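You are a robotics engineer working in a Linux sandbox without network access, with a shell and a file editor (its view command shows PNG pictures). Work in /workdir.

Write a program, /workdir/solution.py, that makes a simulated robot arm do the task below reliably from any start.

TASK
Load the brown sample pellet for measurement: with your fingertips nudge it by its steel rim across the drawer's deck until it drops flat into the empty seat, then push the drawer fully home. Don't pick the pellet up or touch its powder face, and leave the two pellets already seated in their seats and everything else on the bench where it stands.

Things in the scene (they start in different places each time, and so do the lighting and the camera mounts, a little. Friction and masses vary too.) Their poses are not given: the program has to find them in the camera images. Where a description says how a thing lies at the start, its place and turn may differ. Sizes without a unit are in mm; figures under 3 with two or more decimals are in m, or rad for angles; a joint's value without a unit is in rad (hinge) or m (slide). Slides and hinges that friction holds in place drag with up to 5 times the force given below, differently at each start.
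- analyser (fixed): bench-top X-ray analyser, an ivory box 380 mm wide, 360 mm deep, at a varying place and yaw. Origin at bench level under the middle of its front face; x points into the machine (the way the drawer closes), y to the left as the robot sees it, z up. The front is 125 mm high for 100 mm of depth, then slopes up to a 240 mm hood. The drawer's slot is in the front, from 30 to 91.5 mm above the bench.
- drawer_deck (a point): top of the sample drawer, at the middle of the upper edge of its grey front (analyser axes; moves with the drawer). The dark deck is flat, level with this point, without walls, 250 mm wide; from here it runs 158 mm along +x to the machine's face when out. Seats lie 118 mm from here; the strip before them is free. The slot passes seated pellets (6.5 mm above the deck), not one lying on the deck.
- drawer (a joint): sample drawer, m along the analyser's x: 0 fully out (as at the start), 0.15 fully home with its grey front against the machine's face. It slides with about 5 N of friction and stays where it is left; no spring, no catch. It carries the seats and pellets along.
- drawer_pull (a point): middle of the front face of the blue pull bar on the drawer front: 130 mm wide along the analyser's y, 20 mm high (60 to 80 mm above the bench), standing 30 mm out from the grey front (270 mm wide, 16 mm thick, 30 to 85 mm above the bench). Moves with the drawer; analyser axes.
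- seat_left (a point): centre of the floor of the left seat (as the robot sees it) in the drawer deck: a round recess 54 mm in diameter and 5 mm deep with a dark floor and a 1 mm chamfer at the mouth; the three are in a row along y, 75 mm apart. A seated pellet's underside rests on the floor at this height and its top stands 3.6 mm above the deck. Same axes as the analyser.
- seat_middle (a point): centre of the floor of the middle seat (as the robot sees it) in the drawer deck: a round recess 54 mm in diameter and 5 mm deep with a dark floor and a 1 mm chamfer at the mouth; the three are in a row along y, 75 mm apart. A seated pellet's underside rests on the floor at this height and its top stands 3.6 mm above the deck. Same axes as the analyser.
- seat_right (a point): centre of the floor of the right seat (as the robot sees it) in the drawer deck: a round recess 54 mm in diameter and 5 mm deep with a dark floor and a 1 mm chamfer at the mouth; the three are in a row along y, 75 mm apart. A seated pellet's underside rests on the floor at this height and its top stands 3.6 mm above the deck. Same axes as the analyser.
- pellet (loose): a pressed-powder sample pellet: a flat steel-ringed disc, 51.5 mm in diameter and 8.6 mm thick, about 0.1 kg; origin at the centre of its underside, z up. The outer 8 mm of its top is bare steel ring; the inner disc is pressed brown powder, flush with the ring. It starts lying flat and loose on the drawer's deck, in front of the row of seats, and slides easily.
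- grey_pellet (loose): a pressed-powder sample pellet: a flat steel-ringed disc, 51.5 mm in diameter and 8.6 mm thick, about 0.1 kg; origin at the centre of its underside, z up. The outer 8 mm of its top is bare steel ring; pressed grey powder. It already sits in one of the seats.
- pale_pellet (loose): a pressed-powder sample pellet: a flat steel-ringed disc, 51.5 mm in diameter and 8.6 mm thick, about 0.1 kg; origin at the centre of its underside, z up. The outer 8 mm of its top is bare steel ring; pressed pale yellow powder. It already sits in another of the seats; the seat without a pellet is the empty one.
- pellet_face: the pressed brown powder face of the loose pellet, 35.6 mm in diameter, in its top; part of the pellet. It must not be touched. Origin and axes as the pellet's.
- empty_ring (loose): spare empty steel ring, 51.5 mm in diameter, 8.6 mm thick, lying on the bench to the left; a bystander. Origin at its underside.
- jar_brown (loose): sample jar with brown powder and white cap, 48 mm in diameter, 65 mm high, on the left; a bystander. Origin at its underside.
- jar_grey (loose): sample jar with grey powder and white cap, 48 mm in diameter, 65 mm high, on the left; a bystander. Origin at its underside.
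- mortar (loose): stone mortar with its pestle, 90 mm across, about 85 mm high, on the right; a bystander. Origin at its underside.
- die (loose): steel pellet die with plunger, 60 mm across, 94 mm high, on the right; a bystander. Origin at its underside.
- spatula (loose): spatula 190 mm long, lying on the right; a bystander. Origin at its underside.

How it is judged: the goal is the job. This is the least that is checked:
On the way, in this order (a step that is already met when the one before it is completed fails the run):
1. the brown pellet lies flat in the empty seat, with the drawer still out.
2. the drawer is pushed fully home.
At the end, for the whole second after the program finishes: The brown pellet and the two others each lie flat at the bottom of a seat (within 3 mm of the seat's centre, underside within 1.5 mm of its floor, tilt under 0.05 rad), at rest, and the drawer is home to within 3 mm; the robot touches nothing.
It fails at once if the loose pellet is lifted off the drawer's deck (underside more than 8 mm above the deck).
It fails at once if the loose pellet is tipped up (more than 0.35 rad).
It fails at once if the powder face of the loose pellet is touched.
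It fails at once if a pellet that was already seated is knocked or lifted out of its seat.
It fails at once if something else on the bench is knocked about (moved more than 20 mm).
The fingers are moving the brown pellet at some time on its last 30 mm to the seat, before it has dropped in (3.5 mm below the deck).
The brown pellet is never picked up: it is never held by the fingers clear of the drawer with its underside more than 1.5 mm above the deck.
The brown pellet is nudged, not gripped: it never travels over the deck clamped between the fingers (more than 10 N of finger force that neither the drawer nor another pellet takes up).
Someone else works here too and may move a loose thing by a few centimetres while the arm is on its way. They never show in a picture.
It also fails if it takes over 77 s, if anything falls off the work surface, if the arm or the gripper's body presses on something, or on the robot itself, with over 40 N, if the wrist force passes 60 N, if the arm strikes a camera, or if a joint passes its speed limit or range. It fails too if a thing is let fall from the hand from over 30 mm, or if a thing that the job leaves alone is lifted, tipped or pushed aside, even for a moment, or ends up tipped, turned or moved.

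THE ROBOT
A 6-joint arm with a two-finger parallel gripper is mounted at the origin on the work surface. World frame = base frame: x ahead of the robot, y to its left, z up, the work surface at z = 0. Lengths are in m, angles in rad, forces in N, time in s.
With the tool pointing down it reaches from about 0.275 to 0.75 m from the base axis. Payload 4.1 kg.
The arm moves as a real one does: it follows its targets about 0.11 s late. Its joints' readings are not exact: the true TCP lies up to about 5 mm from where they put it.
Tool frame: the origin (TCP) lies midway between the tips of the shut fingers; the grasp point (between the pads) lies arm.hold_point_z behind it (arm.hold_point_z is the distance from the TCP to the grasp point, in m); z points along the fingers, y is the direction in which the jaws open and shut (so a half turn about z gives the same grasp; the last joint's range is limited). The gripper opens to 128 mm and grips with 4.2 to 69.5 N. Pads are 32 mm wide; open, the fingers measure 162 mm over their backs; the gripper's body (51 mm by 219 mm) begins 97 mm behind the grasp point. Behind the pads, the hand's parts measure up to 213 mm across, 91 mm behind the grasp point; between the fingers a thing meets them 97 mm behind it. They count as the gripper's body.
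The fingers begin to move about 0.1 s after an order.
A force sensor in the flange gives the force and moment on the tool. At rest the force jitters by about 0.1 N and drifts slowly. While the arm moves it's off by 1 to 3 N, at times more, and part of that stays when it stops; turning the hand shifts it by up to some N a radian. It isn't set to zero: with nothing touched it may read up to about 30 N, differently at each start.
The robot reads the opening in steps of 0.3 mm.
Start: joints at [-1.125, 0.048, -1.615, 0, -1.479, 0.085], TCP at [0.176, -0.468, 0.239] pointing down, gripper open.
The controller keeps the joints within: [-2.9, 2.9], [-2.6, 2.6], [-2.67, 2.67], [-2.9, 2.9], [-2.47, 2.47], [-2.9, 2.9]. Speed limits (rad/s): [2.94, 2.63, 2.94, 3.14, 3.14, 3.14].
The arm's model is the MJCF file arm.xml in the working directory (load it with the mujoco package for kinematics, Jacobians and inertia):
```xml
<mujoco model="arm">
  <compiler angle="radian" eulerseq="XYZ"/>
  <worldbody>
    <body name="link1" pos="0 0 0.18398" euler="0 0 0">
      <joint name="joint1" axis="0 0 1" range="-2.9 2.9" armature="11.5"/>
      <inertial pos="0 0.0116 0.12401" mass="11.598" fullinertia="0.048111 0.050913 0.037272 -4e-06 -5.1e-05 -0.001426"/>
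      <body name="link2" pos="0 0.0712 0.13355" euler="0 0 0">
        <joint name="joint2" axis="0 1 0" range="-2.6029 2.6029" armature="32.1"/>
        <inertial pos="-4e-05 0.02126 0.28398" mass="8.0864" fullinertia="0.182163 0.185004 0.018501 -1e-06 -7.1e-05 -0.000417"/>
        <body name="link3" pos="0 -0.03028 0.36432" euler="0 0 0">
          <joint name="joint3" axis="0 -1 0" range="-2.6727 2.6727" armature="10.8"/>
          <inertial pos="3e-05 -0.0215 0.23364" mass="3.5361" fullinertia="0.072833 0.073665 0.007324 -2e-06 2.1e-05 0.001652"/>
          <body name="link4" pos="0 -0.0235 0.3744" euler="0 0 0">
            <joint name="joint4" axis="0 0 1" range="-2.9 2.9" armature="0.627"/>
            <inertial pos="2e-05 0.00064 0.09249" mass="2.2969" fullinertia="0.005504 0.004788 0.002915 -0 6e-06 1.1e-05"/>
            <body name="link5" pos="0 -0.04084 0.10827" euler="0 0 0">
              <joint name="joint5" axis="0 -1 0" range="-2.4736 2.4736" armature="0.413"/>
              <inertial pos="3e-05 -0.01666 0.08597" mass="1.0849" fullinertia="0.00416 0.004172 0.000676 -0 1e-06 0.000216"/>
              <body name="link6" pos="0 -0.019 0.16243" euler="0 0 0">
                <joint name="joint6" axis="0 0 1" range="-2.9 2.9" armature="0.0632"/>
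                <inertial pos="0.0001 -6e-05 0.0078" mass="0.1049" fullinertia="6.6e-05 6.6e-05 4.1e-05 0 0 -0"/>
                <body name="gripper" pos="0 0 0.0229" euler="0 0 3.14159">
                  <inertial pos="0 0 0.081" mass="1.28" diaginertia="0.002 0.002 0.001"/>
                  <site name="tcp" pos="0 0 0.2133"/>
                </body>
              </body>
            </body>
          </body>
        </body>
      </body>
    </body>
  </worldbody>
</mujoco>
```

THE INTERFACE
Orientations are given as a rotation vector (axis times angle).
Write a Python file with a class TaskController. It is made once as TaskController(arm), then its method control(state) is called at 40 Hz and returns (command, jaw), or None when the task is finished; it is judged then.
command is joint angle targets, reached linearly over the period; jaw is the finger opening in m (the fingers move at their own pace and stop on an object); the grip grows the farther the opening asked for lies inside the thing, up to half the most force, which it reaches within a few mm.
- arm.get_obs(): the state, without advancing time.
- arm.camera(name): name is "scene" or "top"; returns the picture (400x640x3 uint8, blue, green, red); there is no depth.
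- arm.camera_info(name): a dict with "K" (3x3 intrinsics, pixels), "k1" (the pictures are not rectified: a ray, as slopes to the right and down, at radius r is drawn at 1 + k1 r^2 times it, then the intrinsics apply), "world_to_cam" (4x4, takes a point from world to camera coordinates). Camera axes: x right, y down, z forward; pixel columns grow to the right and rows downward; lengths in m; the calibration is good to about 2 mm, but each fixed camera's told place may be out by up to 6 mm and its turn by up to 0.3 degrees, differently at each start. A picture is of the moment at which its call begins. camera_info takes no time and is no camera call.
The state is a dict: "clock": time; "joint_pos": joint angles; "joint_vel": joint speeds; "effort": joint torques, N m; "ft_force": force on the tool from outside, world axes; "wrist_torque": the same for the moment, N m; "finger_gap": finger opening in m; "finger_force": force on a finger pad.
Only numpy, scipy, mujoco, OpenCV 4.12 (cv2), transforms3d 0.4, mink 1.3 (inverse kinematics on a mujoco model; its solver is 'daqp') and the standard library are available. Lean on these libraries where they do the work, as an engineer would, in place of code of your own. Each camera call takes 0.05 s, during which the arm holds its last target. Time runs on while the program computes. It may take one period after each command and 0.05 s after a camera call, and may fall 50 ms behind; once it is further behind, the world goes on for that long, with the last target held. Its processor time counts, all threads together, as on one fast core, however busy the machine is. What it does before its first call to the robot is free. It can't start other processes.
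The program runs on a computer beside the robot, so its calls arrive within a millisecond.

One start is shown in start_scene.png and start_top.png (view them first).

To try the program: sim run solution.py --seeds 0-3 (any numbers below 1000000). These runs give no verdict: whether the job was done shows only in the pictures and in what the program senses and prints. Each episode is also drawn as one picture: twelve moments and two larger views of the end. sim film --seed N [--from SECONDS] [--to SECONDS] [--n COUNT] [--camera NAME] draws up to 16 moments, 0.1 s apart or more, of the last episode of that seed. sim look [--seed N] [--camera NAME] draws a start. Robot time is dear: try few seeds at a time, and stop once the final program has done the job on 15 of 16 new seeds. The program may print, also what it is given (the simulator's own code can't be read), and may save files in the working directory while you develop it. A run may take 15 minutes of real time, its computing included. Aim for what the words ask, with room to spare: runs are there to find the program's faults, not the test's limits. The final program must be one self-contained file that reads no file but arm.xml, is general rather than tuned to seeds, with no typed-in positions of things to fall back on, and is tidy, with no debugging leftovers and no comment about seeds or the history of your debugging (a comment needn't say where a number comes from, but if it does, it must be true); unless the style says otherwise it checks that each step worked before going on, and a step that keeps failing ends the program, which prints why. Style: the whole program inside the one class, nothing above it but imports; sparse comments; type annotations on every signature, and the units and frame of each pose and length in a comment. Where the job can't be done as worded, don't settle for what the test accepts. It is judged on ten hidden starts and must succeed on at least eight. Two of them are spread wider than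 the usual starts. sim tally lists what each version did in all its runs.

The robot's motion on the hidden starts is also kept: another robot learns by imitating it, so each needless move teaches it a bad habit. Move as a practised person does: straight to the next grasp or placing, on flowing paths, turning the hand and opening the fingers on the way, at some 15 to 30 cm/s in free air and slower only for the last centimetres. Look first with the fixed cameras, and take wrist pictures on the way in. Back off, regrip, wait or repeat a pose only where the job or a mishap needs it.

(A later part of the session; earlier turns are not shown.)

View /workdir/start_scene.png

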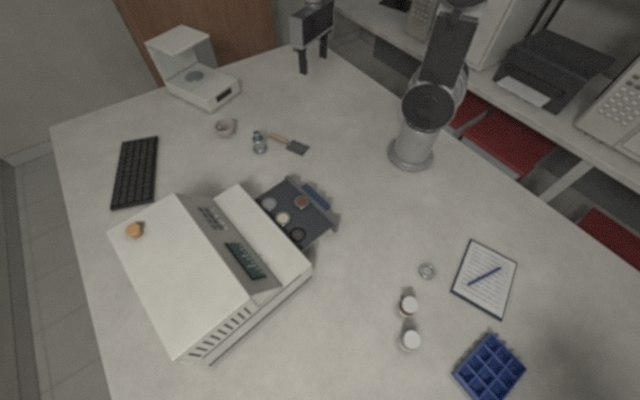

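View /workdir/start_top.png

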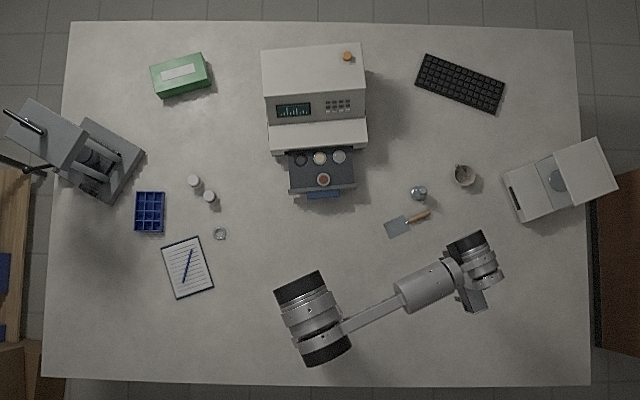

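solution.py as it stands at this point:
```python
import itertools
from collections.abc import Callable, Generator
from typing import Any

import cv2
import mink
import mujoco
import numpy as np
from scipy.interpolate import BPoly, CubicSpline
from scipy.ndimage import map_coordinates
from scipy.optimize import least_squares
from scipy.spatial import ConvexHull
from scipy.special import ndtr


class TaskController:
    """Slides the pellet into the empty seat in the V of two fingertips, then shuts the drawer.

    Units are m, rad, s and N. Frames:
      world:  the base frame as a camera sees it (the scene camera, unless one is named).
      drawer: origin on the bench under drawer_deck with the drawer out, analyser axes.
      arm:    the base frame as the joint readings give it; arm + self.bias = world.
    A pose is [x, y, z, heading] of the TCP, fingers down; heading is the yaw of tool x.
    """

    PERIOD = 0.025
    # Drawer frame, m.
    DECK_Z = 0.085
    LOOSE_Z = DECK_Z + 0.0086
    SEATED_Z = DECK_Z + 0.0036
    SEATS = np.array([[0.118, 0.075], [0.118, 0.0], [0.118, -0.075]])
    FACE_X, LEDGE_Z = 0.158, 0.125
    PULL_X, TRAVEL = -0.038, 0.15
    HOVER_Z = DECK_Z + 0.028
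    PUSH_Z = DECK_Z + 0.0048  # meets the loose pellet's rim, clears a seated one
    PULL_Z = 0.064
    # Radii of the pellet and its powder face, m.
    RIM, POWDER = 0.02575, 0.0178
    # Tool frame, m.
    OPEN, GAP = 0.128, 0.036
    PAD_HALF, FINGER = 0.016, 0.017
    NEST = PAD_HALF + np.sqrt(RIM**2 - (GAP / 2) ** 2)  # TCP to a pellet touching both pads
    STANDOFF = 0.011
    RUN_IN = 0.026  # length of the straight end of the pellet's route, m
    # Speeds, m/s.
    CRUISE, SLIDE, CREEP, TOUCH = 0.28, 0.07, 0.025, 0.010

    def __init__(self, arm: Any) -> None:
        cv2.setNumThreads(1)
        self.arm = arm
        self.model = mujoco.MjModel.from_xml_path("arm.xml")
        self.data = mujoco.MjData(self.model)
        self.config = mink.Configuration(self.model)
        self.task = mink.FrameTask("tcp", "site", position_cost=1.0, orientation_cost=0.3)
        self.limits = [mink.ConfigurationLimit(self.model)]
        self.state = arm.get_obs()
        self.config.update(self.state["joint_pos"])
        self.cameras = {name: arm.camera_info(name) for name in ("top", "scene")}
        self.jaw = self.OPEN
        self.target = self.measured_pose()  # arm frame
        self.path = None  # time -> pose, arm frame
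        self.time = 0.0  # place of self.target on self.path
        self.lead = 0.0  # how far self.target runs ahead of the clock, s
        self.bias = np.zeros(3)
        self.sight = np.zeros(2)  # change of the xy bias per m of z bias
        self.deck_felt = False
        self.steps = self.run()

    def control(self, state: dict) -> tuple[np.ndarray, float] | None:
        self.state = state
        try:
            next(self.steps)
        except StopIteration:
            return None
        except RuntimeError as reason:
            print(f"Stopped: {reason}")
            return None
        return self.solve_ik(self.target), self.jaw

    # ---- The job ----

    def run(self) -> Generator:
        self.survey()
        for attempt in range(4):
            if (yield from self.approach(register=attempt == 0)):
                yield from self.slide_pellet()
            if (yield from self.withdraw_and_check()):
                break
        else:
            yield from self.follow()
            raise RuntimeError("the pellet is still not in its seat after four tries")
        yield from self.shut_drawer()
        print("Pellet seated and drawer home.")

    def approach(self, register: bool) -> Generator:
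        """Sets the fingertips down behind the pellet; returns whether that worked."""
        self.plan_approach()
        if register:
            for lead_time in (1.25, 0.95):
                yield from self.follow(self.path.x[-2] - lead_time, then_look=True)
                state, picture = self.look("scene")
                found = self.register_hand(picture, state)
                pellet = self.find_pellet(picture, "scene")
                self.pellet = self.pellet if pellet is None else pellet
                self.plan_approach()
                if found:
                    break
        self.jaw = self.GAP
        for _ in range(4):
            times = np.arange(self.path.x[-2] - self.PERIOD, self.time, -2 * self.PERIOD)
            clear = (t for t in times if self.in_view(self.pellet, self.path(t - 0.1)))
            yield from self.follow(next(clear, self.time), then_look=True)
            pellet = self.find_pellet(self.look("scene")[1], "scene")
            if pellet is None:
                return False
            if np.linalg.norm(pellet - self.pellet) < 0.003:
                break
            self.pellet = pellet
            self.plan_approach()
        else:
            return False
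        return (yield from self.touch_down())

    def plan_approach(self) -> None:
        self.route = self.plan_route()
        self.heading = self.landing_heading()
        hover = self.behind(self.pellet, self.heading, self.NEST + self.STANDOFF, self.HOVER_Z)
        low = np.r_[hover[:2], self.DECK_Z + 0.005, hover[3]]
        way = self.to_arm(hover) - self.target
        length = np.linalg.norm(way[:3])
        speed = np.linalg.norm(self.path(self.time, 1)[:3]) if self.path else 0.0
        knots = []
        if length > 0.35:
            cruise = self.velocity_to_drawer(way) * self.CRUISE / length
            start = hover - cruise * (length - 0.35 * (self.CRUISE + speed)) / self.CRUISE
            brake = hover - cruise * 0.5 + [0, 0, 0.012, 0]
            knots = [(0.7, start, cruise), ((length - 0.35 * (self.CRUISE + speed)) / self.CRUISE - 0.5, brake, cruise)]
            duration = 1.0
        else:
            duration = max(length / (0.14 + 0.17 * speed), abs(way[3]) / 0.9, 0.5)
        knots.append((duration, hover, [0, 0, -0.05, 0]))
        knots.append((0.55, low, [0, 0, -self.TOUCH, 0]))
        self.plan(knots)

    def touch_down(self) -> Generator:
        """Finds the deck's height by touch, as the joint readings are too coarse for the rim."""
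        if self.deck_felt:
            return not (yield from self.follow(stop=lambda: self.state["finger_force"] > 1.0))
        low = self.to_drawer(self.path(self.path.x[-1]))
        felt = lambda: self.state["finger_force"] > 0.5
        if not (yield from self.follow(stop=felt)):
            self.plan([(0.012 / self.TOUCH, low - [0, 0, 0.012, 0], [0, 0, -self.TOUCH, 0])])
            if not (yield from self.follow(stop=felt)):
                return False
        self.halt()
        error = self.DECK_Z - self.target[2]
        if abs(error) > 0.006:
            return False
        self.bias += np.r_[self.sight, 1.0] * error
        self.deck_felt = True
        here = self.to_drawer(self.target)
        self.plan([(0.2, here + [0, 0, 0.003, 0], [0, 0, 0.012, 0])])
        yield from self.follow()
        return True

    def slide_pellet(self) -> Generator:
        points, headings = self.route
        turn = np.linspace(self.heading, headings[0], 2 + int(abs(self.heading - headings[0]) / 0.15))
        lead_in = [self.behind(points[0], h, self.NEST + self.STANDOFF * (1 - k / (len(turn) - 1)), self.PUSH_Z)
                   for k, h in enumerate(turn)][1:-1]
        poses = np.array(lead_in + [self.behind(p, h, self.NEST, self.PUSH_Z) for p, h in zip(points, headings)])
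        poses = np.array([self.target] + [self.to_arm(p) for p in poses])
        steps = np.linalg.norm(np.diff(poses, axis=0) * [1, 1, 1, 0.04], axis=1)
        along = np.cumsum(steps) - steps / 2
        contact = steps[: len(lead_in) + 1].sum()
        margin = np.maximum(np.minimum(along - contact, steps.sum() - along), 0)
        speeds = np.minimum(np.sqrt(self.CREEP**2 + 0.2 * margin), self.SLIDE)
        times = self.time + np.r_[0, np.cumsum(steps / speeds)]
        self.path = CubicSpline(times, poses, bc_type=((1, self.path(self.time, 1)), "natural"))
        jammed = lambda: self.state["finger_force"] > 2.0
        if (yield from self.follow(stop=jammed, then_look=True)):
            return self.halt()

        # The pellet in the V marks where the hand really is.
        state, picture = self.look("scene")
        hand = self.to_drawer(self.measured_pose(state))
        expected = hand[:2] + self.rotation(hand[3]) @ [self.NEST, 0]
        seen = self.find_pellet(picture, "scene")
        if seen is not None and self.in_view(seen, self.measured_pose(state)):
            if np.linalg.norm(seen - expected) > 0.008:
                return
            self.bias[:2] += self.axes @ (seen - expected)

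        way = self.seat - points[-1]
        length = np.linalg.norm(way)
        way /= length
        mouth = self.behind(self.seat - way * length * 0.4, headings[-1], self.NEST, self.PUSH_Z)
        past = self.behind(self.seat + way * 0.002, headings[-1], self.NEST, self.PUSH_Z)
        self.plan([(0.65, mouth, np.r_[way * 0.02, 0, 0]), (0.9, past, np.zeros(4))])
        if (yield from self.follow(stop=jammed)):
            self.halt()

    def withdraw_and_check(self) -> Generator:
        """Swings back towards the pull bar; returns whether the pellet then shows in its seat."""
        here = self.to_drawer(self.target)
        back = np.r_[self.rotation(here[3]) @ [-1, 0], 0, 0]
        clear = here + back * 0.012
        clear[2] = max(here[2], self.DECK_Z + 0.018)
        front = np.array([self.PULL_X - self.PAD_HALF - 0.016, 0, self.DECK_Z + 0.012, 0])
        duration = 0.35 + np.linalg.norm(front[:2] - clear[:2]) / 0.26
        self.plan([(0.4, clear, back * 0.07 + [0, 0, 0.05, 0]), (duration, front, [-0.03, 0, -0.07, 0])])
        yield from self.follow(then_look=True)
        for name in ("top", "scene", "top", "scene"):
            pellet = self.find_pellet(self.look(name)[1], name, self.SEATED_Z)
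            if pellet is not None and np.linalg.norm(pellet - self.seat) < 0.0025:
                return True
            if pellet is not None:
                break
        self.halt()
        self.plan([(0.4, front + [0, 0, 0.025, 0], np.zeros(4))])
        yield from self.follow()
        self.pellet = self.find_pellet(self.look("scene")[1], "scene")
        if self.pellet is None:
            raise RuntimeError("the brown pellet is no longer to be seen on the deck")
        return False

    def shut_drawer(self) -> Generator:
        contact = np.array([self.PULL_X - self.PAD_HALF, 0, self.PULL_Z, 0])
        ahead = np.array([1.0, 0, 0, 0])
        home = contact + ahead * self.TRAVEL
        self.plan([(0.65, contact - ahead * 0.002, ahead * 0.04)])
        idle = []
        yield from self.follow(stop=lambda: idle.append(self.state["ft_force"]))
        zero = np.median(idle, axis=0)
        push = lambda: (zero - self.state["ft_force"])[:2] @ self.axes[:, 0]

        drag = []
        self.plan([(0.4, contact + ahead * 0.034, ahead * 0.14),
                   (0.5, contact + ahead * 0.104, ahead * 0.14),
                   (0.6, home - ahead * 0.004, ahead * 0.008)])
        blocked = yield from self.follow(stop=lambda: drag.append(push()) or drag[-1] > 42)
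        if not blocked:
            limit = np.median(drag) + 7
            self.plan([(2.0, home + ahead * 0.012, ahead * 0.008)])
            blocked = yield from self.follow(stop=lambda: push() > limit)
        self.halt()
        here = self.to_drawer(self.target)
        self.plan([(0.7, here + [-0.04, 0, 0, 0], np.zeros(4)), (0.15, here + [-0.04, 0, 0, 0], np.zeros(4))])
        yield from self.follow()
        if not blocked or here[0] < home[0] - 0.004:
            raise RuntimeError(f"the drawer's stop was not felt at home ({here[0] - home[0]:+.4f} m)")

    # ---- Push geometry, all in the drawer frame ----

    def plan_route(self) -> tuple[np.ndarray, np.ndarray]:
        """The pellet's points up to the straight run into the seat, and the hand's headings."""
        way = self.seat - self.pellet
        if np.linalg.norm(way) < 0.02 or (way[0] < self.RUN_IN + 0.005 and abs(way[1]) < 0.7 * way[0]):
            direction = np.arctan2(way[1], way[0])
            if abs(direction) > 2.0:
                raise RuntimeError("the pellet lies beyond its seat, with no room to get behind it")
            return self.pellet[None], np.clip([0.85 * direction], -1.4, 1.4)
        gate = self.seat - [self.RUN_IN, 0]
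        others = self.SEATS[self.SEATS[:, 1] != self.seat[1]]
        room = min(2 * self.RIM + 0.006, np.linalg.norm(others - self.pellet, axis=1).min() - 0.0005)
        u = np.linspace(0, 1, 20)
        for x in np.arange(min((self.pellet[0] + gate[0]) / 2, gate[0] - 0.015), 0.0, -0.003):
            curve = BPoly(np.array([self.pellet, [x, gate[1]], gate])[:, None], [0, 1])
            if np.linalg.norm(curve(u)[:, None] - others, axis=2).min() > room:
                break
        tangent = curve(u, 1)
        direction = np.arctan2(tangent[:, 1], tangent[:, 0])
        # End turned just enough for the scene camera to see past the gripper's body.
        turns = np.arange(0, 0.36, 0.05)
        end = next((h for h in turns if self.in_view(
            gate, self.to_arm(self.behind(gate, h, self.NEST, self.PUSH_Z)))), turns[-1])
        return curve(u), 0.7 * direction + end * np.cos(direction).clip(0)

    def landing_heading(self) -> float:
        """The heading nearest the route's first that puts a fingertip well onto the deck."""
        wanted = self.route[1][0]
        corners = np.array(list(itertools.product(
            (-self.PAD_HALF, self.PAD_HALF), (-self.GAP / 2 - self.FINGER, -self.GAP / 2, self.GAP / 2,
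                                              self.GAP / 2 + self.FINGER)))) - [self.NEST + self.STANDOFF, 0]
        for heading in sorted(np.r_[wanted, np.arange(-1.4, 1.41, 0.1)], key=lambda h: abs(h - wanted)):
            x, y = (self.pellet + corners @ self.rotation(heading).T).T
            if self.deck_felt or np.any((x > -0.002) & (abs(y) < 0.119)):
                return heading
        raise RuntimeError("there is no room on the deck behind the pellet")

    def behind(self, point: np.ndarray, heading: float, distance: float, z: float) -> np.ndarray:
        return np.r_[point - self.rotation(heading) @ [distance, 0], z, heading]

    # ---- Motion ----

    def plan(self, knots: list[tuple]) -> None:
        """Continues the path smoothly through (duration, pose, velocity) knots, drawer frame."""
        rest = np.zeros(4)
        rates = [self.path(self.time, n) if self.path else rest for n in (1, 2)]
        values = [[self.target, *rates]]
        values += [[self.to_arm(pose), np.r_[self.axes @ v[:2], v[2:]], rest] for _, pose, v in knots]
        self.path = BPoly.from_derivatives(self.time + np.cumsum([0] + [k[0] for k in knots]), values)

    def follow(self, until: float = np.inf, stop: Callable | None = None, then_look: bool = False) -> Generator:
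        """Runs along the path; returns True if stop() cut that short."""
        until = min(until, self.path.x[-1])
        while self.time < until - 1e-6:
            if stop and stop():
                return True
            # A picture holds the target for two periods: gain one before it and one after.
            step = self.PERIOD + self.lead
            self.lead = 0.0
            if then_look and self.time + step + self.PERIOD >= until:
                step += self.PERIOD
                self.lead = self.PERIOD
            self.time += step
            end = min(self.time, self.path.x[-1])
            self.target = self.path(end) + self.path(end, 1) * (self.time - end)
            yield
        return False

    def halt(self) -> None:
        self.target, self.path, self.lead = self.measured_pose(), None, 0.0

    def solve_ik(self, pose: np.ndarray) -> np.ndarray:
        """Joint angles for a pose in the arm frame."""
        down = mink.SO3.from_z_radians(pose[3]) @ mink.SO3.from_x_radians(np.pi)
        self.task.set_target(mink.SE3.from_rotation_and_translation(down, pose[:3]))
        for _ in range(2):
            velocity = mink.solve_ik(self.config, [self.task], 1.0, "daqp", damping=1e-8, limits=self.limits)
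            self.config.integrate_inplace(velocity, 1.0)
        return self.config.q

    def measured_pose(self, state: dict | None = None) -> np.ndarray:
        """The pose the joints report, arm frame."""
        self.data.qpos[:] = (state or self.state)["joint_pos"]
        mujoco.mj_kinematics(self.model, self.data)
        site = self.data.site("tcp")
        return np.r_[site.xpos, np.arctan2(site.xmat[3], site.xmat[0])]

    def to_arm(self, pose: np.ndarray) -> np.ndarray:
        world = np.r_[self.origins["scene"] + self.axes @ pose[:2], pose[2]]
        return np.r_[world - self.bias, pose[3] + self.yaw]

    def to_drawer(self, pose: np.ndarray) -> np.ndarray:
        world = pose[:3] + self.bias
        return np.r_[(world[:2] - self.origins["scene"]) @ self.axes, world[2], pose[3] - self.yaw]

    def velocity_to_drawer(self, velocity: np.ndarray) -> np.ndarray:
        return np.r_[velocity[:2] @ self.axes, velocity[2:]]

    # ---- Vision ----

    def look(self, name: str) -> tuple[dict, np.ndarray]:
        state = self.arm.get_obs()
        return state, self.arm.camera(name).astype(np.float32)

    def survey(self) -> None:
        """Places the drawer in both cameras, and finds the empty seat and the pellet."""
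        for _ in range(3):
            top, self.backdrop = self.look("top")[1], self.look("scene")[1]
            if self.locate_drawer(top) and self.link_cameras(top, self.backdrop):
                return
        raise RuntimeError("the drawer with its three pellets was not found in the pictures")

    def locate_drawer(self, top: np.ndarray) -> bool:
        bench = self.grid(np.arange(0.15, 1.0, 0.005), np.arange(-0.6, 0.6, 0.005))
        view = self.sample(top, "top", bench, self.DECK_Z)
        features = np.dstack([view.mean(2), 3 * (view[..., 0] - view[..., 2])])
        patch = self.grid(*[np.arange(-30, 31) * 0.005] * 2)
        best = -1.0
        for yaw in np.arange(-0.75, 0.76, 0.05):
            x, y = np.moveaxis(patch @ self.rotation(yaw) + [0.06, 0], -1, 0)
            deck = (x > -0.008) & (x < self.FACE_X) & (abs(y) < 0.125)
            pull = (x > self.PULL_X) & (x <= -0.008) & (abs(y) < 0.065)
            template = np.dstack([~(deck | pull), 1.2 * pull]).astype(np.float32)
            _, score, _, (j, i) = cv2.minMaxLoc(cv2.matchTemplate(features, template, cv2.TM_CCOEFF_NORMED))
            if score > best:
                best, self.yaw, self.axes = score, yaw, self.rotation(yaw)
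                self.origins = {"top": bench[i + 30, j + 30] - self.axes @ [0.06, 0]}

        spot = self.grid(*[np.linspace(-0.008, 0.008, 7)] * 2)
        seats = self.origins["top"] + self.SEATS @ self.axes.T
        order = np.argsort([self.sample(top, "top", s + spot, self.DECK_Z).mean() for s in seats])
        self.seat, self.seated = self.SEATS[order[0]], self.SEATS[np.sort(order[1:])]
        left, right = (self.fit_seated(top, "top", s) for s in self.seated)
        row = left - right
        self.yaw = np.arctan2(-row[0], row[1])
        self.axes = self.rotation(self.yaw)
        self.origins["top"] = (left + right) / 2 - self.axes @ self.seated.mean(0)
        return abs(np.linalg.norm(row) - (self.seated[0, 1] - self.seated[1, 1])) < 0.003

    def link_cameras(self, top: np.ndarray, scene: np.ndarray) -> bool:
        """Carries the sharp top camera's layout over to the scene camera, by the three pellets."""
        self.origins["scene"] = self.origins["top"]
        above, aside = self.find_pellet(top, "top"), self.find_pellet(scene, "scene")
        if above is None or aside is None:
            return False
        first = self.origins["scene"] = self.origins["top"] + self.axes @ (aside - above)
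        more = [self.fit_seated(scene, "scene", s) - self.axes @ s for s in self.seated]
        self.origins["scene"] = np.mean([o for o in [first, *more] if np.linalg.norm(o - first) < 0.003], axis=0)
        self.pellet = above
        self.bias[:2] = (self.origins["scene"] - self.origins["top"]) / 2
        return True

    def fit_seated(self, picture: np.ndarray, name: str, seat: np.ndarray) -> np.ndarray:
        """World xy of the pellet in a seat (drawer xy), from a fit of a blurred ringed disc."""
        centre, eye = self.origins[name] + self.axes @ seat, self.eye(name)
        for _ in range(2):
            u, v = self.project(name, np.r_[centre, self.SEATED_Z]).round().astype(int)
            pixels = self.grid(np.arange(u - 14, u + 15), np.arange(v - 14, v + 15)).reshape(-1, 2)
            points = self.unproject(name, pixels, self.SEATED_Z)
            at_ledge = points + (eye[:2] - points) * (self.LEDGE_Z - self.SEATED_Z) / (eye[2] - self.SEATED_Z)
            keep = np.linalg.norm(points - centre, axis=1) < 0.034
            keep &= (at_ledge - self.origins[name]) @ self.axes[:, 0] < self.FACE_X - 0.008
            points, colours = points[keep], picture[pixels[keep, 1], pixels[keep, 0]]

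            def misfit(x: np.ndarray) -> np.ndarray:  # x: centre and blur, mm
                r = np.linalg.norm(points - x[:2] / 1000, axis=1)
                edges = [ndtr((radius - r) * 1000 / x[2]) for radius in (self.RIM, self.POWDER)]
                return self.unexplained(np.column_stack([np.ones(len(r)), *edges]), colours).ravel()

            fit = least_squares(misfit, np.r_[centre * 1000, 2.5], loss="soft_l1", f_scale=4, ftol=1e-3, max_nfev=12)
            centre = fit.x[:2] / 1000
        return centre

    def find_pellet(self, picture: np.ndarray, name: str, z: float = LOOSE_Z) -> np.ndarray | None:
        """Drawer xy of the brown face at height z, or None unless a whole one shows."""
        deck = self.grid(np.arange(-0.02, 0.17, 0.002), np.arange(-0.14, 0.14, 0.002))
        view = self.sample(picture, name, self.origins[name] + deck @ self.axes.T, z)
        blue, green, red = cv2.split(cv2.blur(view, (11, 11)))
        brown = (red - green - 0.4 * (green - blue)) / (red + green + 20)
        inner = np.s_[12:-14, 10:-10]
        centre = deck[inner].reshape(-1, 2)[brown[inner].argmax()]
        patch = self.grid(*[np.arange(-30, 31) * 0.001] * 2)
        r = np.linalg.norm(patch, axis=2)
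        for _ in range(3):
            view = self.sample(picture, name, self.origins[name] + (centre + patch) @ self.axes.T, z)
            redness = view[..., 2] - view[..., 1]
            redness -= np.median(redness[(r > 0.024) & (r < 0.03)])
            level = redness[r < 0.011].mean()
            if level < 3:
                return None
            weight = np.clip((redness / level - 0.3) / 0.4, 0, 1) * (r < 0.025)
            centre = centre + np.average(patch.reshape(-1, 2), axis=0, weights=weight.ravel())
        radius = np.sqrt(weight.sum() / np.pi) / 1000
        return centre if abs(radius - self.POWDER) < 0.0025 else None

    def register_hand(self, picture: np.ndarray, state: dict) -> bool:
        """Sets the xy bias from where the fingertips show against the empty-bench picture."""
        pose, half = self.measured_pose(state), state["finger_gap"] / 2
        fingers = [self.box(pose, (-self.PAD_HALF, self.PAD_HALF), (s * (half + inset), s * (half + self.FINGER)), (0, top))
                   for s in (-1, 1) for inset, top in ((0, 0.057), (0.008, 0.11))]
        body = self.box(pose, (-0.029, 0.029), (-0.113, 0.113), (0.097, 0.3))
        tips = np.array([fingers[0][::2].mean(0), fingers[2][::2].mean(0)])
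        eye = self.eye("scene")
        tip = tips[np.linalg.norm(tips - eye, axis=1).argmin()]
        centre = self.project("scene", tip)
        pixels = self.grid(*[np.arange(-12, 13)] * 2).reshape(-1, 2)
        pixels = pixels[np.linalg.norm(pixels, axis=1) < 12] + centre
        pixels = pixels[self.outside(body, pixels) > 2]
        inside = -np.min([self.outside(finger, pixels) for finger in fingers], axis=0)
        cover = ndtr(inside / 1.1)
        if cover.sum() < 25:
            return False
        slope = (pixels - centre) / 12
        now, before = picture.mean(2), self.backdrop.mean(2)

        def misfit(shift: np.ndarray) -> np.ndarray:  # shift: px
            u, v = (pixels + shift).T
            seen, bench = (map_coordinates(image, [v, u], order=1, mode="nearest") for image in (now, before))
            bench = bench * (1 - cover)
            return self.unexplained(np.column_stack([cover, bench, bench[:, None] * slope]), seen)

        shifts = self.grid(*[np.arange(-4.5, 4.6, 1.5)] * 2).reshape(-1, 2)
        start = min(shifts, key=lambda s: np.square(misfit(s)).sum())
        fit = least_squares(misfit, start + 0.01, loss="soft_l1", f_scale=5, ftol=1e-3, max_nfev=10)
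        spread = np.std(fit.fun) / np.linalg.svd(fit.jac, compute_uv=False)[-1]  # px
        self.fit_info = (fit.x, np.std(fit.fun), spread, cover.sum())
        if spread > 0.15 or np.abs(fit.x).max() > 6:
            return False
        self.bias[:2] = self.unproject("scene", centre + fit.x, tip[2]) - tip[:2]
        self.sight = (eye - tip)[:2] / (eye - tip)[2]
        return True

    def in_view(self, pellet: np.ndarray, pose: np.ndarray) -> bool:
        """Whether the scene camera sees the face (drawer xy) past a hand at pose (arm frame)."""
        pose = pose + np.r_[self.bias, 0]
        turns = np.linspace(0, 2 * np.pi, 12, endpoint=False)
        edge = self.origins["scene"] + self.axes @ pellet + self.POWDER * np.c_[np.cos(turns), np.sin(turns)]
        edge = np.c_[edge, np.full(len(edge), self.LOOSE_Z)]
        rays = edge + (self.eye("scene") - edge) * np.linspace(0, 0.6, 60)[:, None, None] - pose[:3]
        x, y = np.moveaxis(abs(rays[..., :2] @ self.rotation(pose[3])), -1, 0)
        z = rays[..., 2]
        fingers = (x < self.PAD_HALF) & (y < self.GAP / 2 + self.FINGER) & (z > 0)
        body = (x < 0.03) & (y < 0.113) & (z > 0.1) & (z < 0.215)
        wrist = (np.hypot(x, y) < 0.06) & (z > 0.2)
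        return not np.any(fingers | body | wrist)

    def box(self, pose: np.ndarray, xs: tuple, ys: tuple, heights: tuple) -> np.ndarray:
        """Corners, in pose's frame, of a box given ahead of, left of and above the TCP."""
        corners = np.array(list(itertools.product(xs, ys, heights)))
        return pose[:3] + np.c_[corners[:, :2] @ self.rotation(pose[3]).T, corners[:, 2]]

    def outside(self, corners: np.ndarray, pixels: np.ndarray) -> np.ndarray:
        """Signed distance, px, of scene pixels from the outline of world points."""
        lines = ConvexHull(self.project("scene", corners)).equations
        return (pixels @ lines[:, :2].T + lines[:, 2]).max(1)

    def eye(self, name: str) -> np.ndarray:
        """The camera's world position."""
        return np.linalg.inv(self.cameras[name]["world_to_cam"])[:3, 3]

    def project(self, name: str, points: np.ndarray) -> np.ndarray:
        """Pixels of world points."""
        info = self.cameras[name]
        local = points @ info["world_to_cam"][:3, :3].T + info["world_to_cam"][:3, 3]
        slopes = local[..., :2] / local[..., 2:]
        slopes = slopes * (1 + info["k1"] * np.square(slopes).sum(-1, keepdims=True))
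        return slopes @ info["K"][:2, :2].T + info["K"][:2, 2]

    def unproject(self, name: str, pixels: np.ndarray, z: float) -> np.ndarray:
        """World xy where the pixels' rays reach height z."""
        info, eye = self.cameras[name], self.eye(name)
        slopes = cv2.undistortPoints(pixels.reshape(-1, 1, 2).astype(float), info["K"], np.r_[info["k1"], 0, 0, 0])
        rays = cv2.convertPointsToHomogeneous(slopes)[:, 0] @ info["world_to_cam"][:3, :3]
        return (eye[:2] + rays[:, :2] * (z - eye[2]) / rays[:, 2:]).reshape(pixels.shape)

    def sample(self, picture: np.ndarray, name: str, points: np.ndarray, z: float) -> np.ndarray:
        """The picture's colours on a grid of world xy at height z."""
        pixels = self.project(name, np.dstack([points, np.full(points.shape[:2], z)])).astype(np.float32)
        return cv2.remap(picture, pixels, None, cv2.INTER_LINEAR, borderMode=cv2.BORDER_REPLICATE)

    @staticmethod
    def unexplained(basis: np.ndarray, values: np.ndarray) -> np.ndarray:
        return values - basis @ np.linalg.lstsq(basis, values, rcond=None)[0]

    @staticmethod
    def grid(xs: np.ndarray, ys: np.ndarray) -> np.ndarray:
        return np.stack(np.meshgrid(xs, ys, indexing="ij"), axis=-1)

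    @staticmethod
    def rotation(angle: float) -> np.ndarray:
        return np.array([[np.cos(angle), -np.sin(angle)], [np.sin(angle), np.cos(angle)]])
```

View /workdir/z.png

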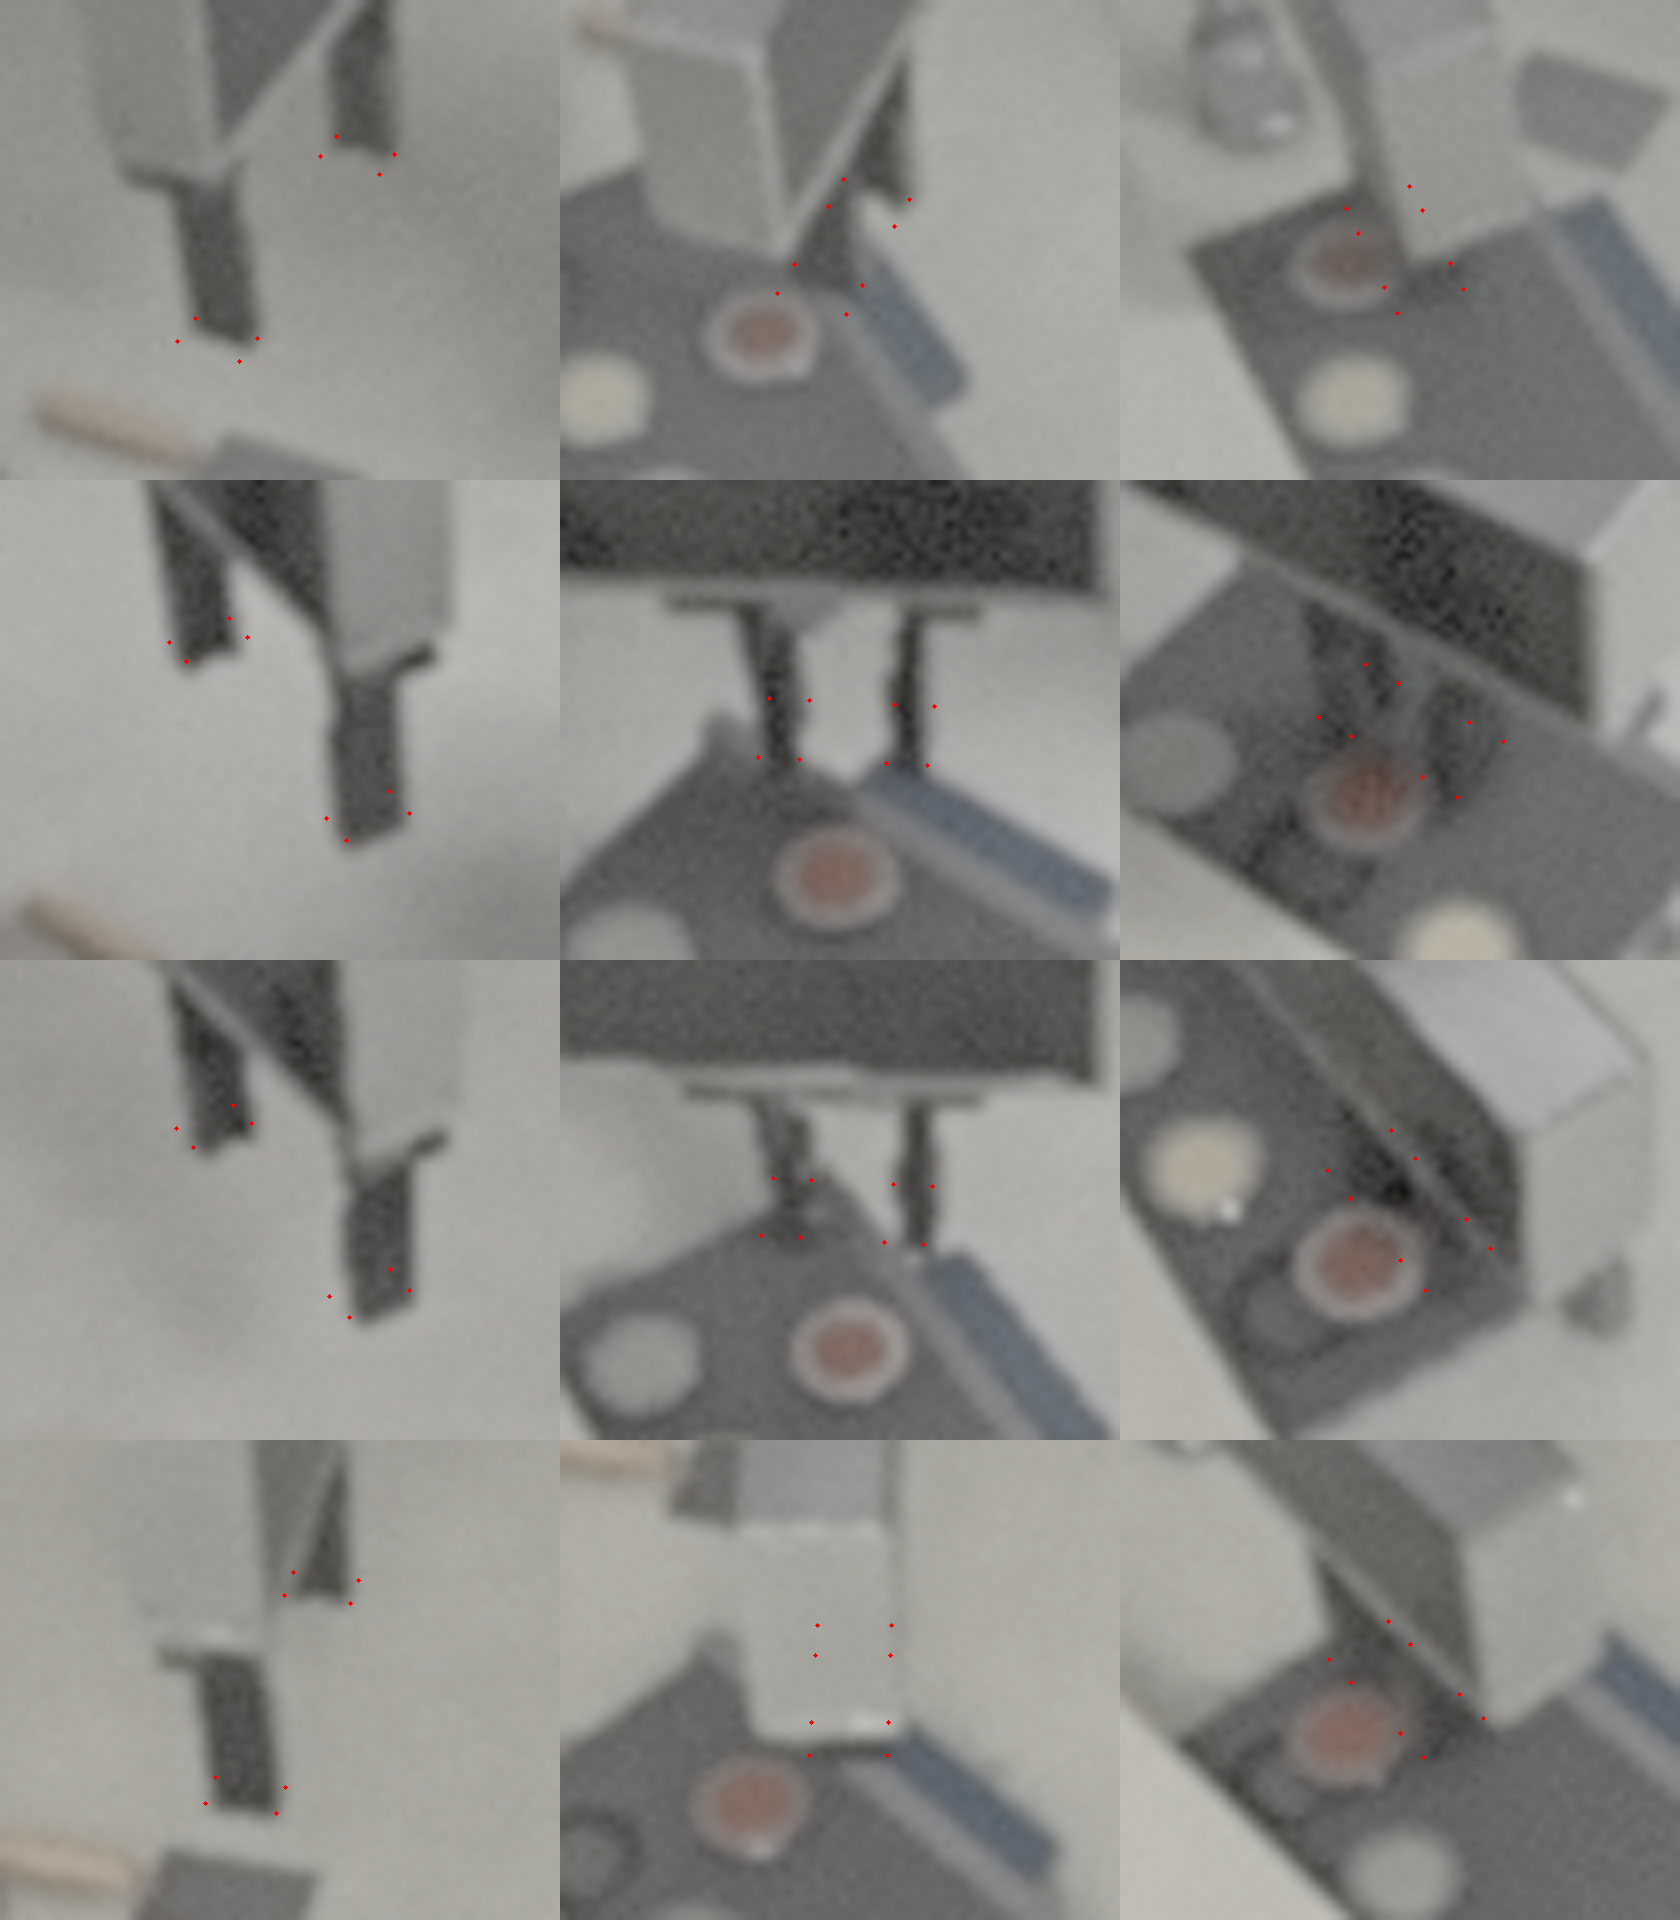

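```bash
cd /workdir; sed -i 's/now, before = picture.mean(2), self.backdrop.mean(2)/now, before = (255 * (image.mean(2, dtype=float) \/ 255) ** self.G for image in (picture, self.backdrop))/; s/inside \/ 1.1/inside \/ self.S/; s/^    PERIOD = 0.025/    G, S = 1.0, 1.1\n    PERIOD = 0.025/' solution.py
cat > off2.py <<'E'
import pickle,glob,numpy as np,time,sys
from solution import TaskController as T
np.set_printoptions(precision=1,suppress=True,linewidth=200)
class A:
    def __init__(s,d):s.d=d
    def get_obs(s):return s.d['pics'][0][1]
    def camera(s,n):return s.d['pics'][n=='scene'][2]
    def camera_info(s,n):return s.d['cams'][n]
def load(f):
    d=pickle.load(open(f,'rb'));c=T(A(d));c.survey();return d,c
if __name__=='__main__':
 for G,S in((1,1.1),(1,.8),(2.2,.8),(2.2,1.0),(2.2,1.2)):
  T.G,T.S=G,S;print(G,S)
  for f in sorted(glob.glob('data/r_*')):
    d,c=load(f);P=[p for p in d['pics'] if p[0]=='scene']
    t=time.time();r=c.register_hand(P[1][2].astype('f'),P[1][1]);t=time.time()-t
    c.bias+=np.r_[c.sight,1]*-.001
    st,im=P[3][1:];h=c.to_drawer(c.measured_pose(st));e=c.find_pellet(im.astype('f'),'scene')-h[:2]-c.rotation(h[3])@[c.NEST,0]
    print('  ',r,'%.3f'%t,[np.round(x,2).tolist() for x in c.fit_info],c.axes@e*1e3)
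 for f in sorted(glob.glob('data/e2_*')):
    p,si,ti,l=pickle.load(open(f,'rb'))
    c=T(A(dict(pics=[('top',p[0][0],p[0][2]),('scene',p[0][0],p[0][1])],cams=dict(top=ti,scene=si))));c.survey()
    for st,im,_ in p[1:5]:
        c.fit_info=[];r=c.register_hand(im.astype('f'),st);print(r,[np.round(x,2).tolist() for x in c.fit_info],c.bias*1e3)
    st,im,_=p[-1];c.bias[:]=0;h=c.to_drawer(c.measured_pose(st));print(c.axes@(c.find_pellet(im.astype('f'),'scene')-h[:2]-c.rotation(h[3])@[c.NEST,0])*1e3)
E
OMP_NUM_THREADS=1 python off2.py
```

```text
1 1.1
   True 0.020 [[0.98, -1.44], 5.55, 0.06, 128.69] [0.7 5.9]
   True 0.018 [[0.32, 1.37], 6.47, 0.08, 137.85] [-2.2  2.5]
   True 0.020 [[0.18, 0.58], 6.39, 0.07, 134.85] [-0.8  3.8]
   True 0.017 [[1.76, 1.21], 7.22, 0.07, 131.19] [-1.3  2.7]
1 0.8
   True 0.017 [[1.02, -1.37], 5.99, 0.07, 128.01] [0.6 5.5]
   True 0.016 [[0.34, 1.44], 7.15, 0.09, 137.16] [-2.4  2.1]
   True 0.019 [[0.2, 0.63], 7.01, 0.08, 134.13] [-0.9  3.5]
   True 0.016 [[1.73, 1.25], 7.69, 0.08, 130.47] [-1.6  2.6]
2.2 0.8
   True 0.018 [[1.1, -1.22], 2.38, 0.04, 128.01] [0.3 4.7]
   True 0.019 [[0.4, 1.89], 2.51, 0.04, 137.16] [-3.8  0.3]
   True 0.018 [[0.25, 0.86], 2.59, 0.04, 134.13] [-1.5  2.5]
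   True 0.017 [[1.69, 1.52], 3.12, 0.04, 130.47] [-2.6  1.6]
2.2 1.0
   True 0.017 [[1.07, -1.27], 2.26, 0.04, 128.44] [0.4 5. ]
   True 0.019 [[0.37, 1.88], 2.33, 0.03, 137.6] [-3.8  0.4]
   True 0.018 [[0.24, 0.8], 2.4, 0.04, 134.58] [-1.4  2.8]
   True 0.017 [[1.7, 1.48], 3.04, 0.04, 130.93] [-2.4  1.8]
2.2 1.2
   True 0.020 [[1.05, -1.32], 2.35, 0.04, 128.98] [0.5 5.2]
   True 0.019 [[0.34, 1.87], 2.47, 0.04, 138.13] [-3.8  0.5]
   True 0.018 [[0.23, 0.75], 2.48, 0.04, 135.14] [-1.2  3. ]
   True 0.019 [[1.71, 1.42], 3.24, 0.04, 131.48] [-2.2  2. ]
True [[1.17, -1.3], 1.93, 0.05, 62.0] [-8.2 -3.1  0. ]
True [[0.01, 4.71], 1.26, 0.05, 34.38] [15.3 19.3  0. ]
False [] [15.3 19.3  0. ]
True [[-4.24, 1.36], 1.19, 0.07, 30.95] [15. -5.  0.]
[-6.1  1.9]
True [[0.15, 2.07], 2.7, 0.03, 71.67] [7.1 9.2 0. ]
True [[0.88, 1.46], 1.9, 0.03, 67.71] [2.5 7.5 0. ]
True [[0.32, 1.42], 2.73, 0.05, 104.09] [3.4 5.5 0. ]
True [[0.35, 1.47], 3.01, 0.08, 108.35] [3.3 5.3 0. ]
[8.5 1.1]
```

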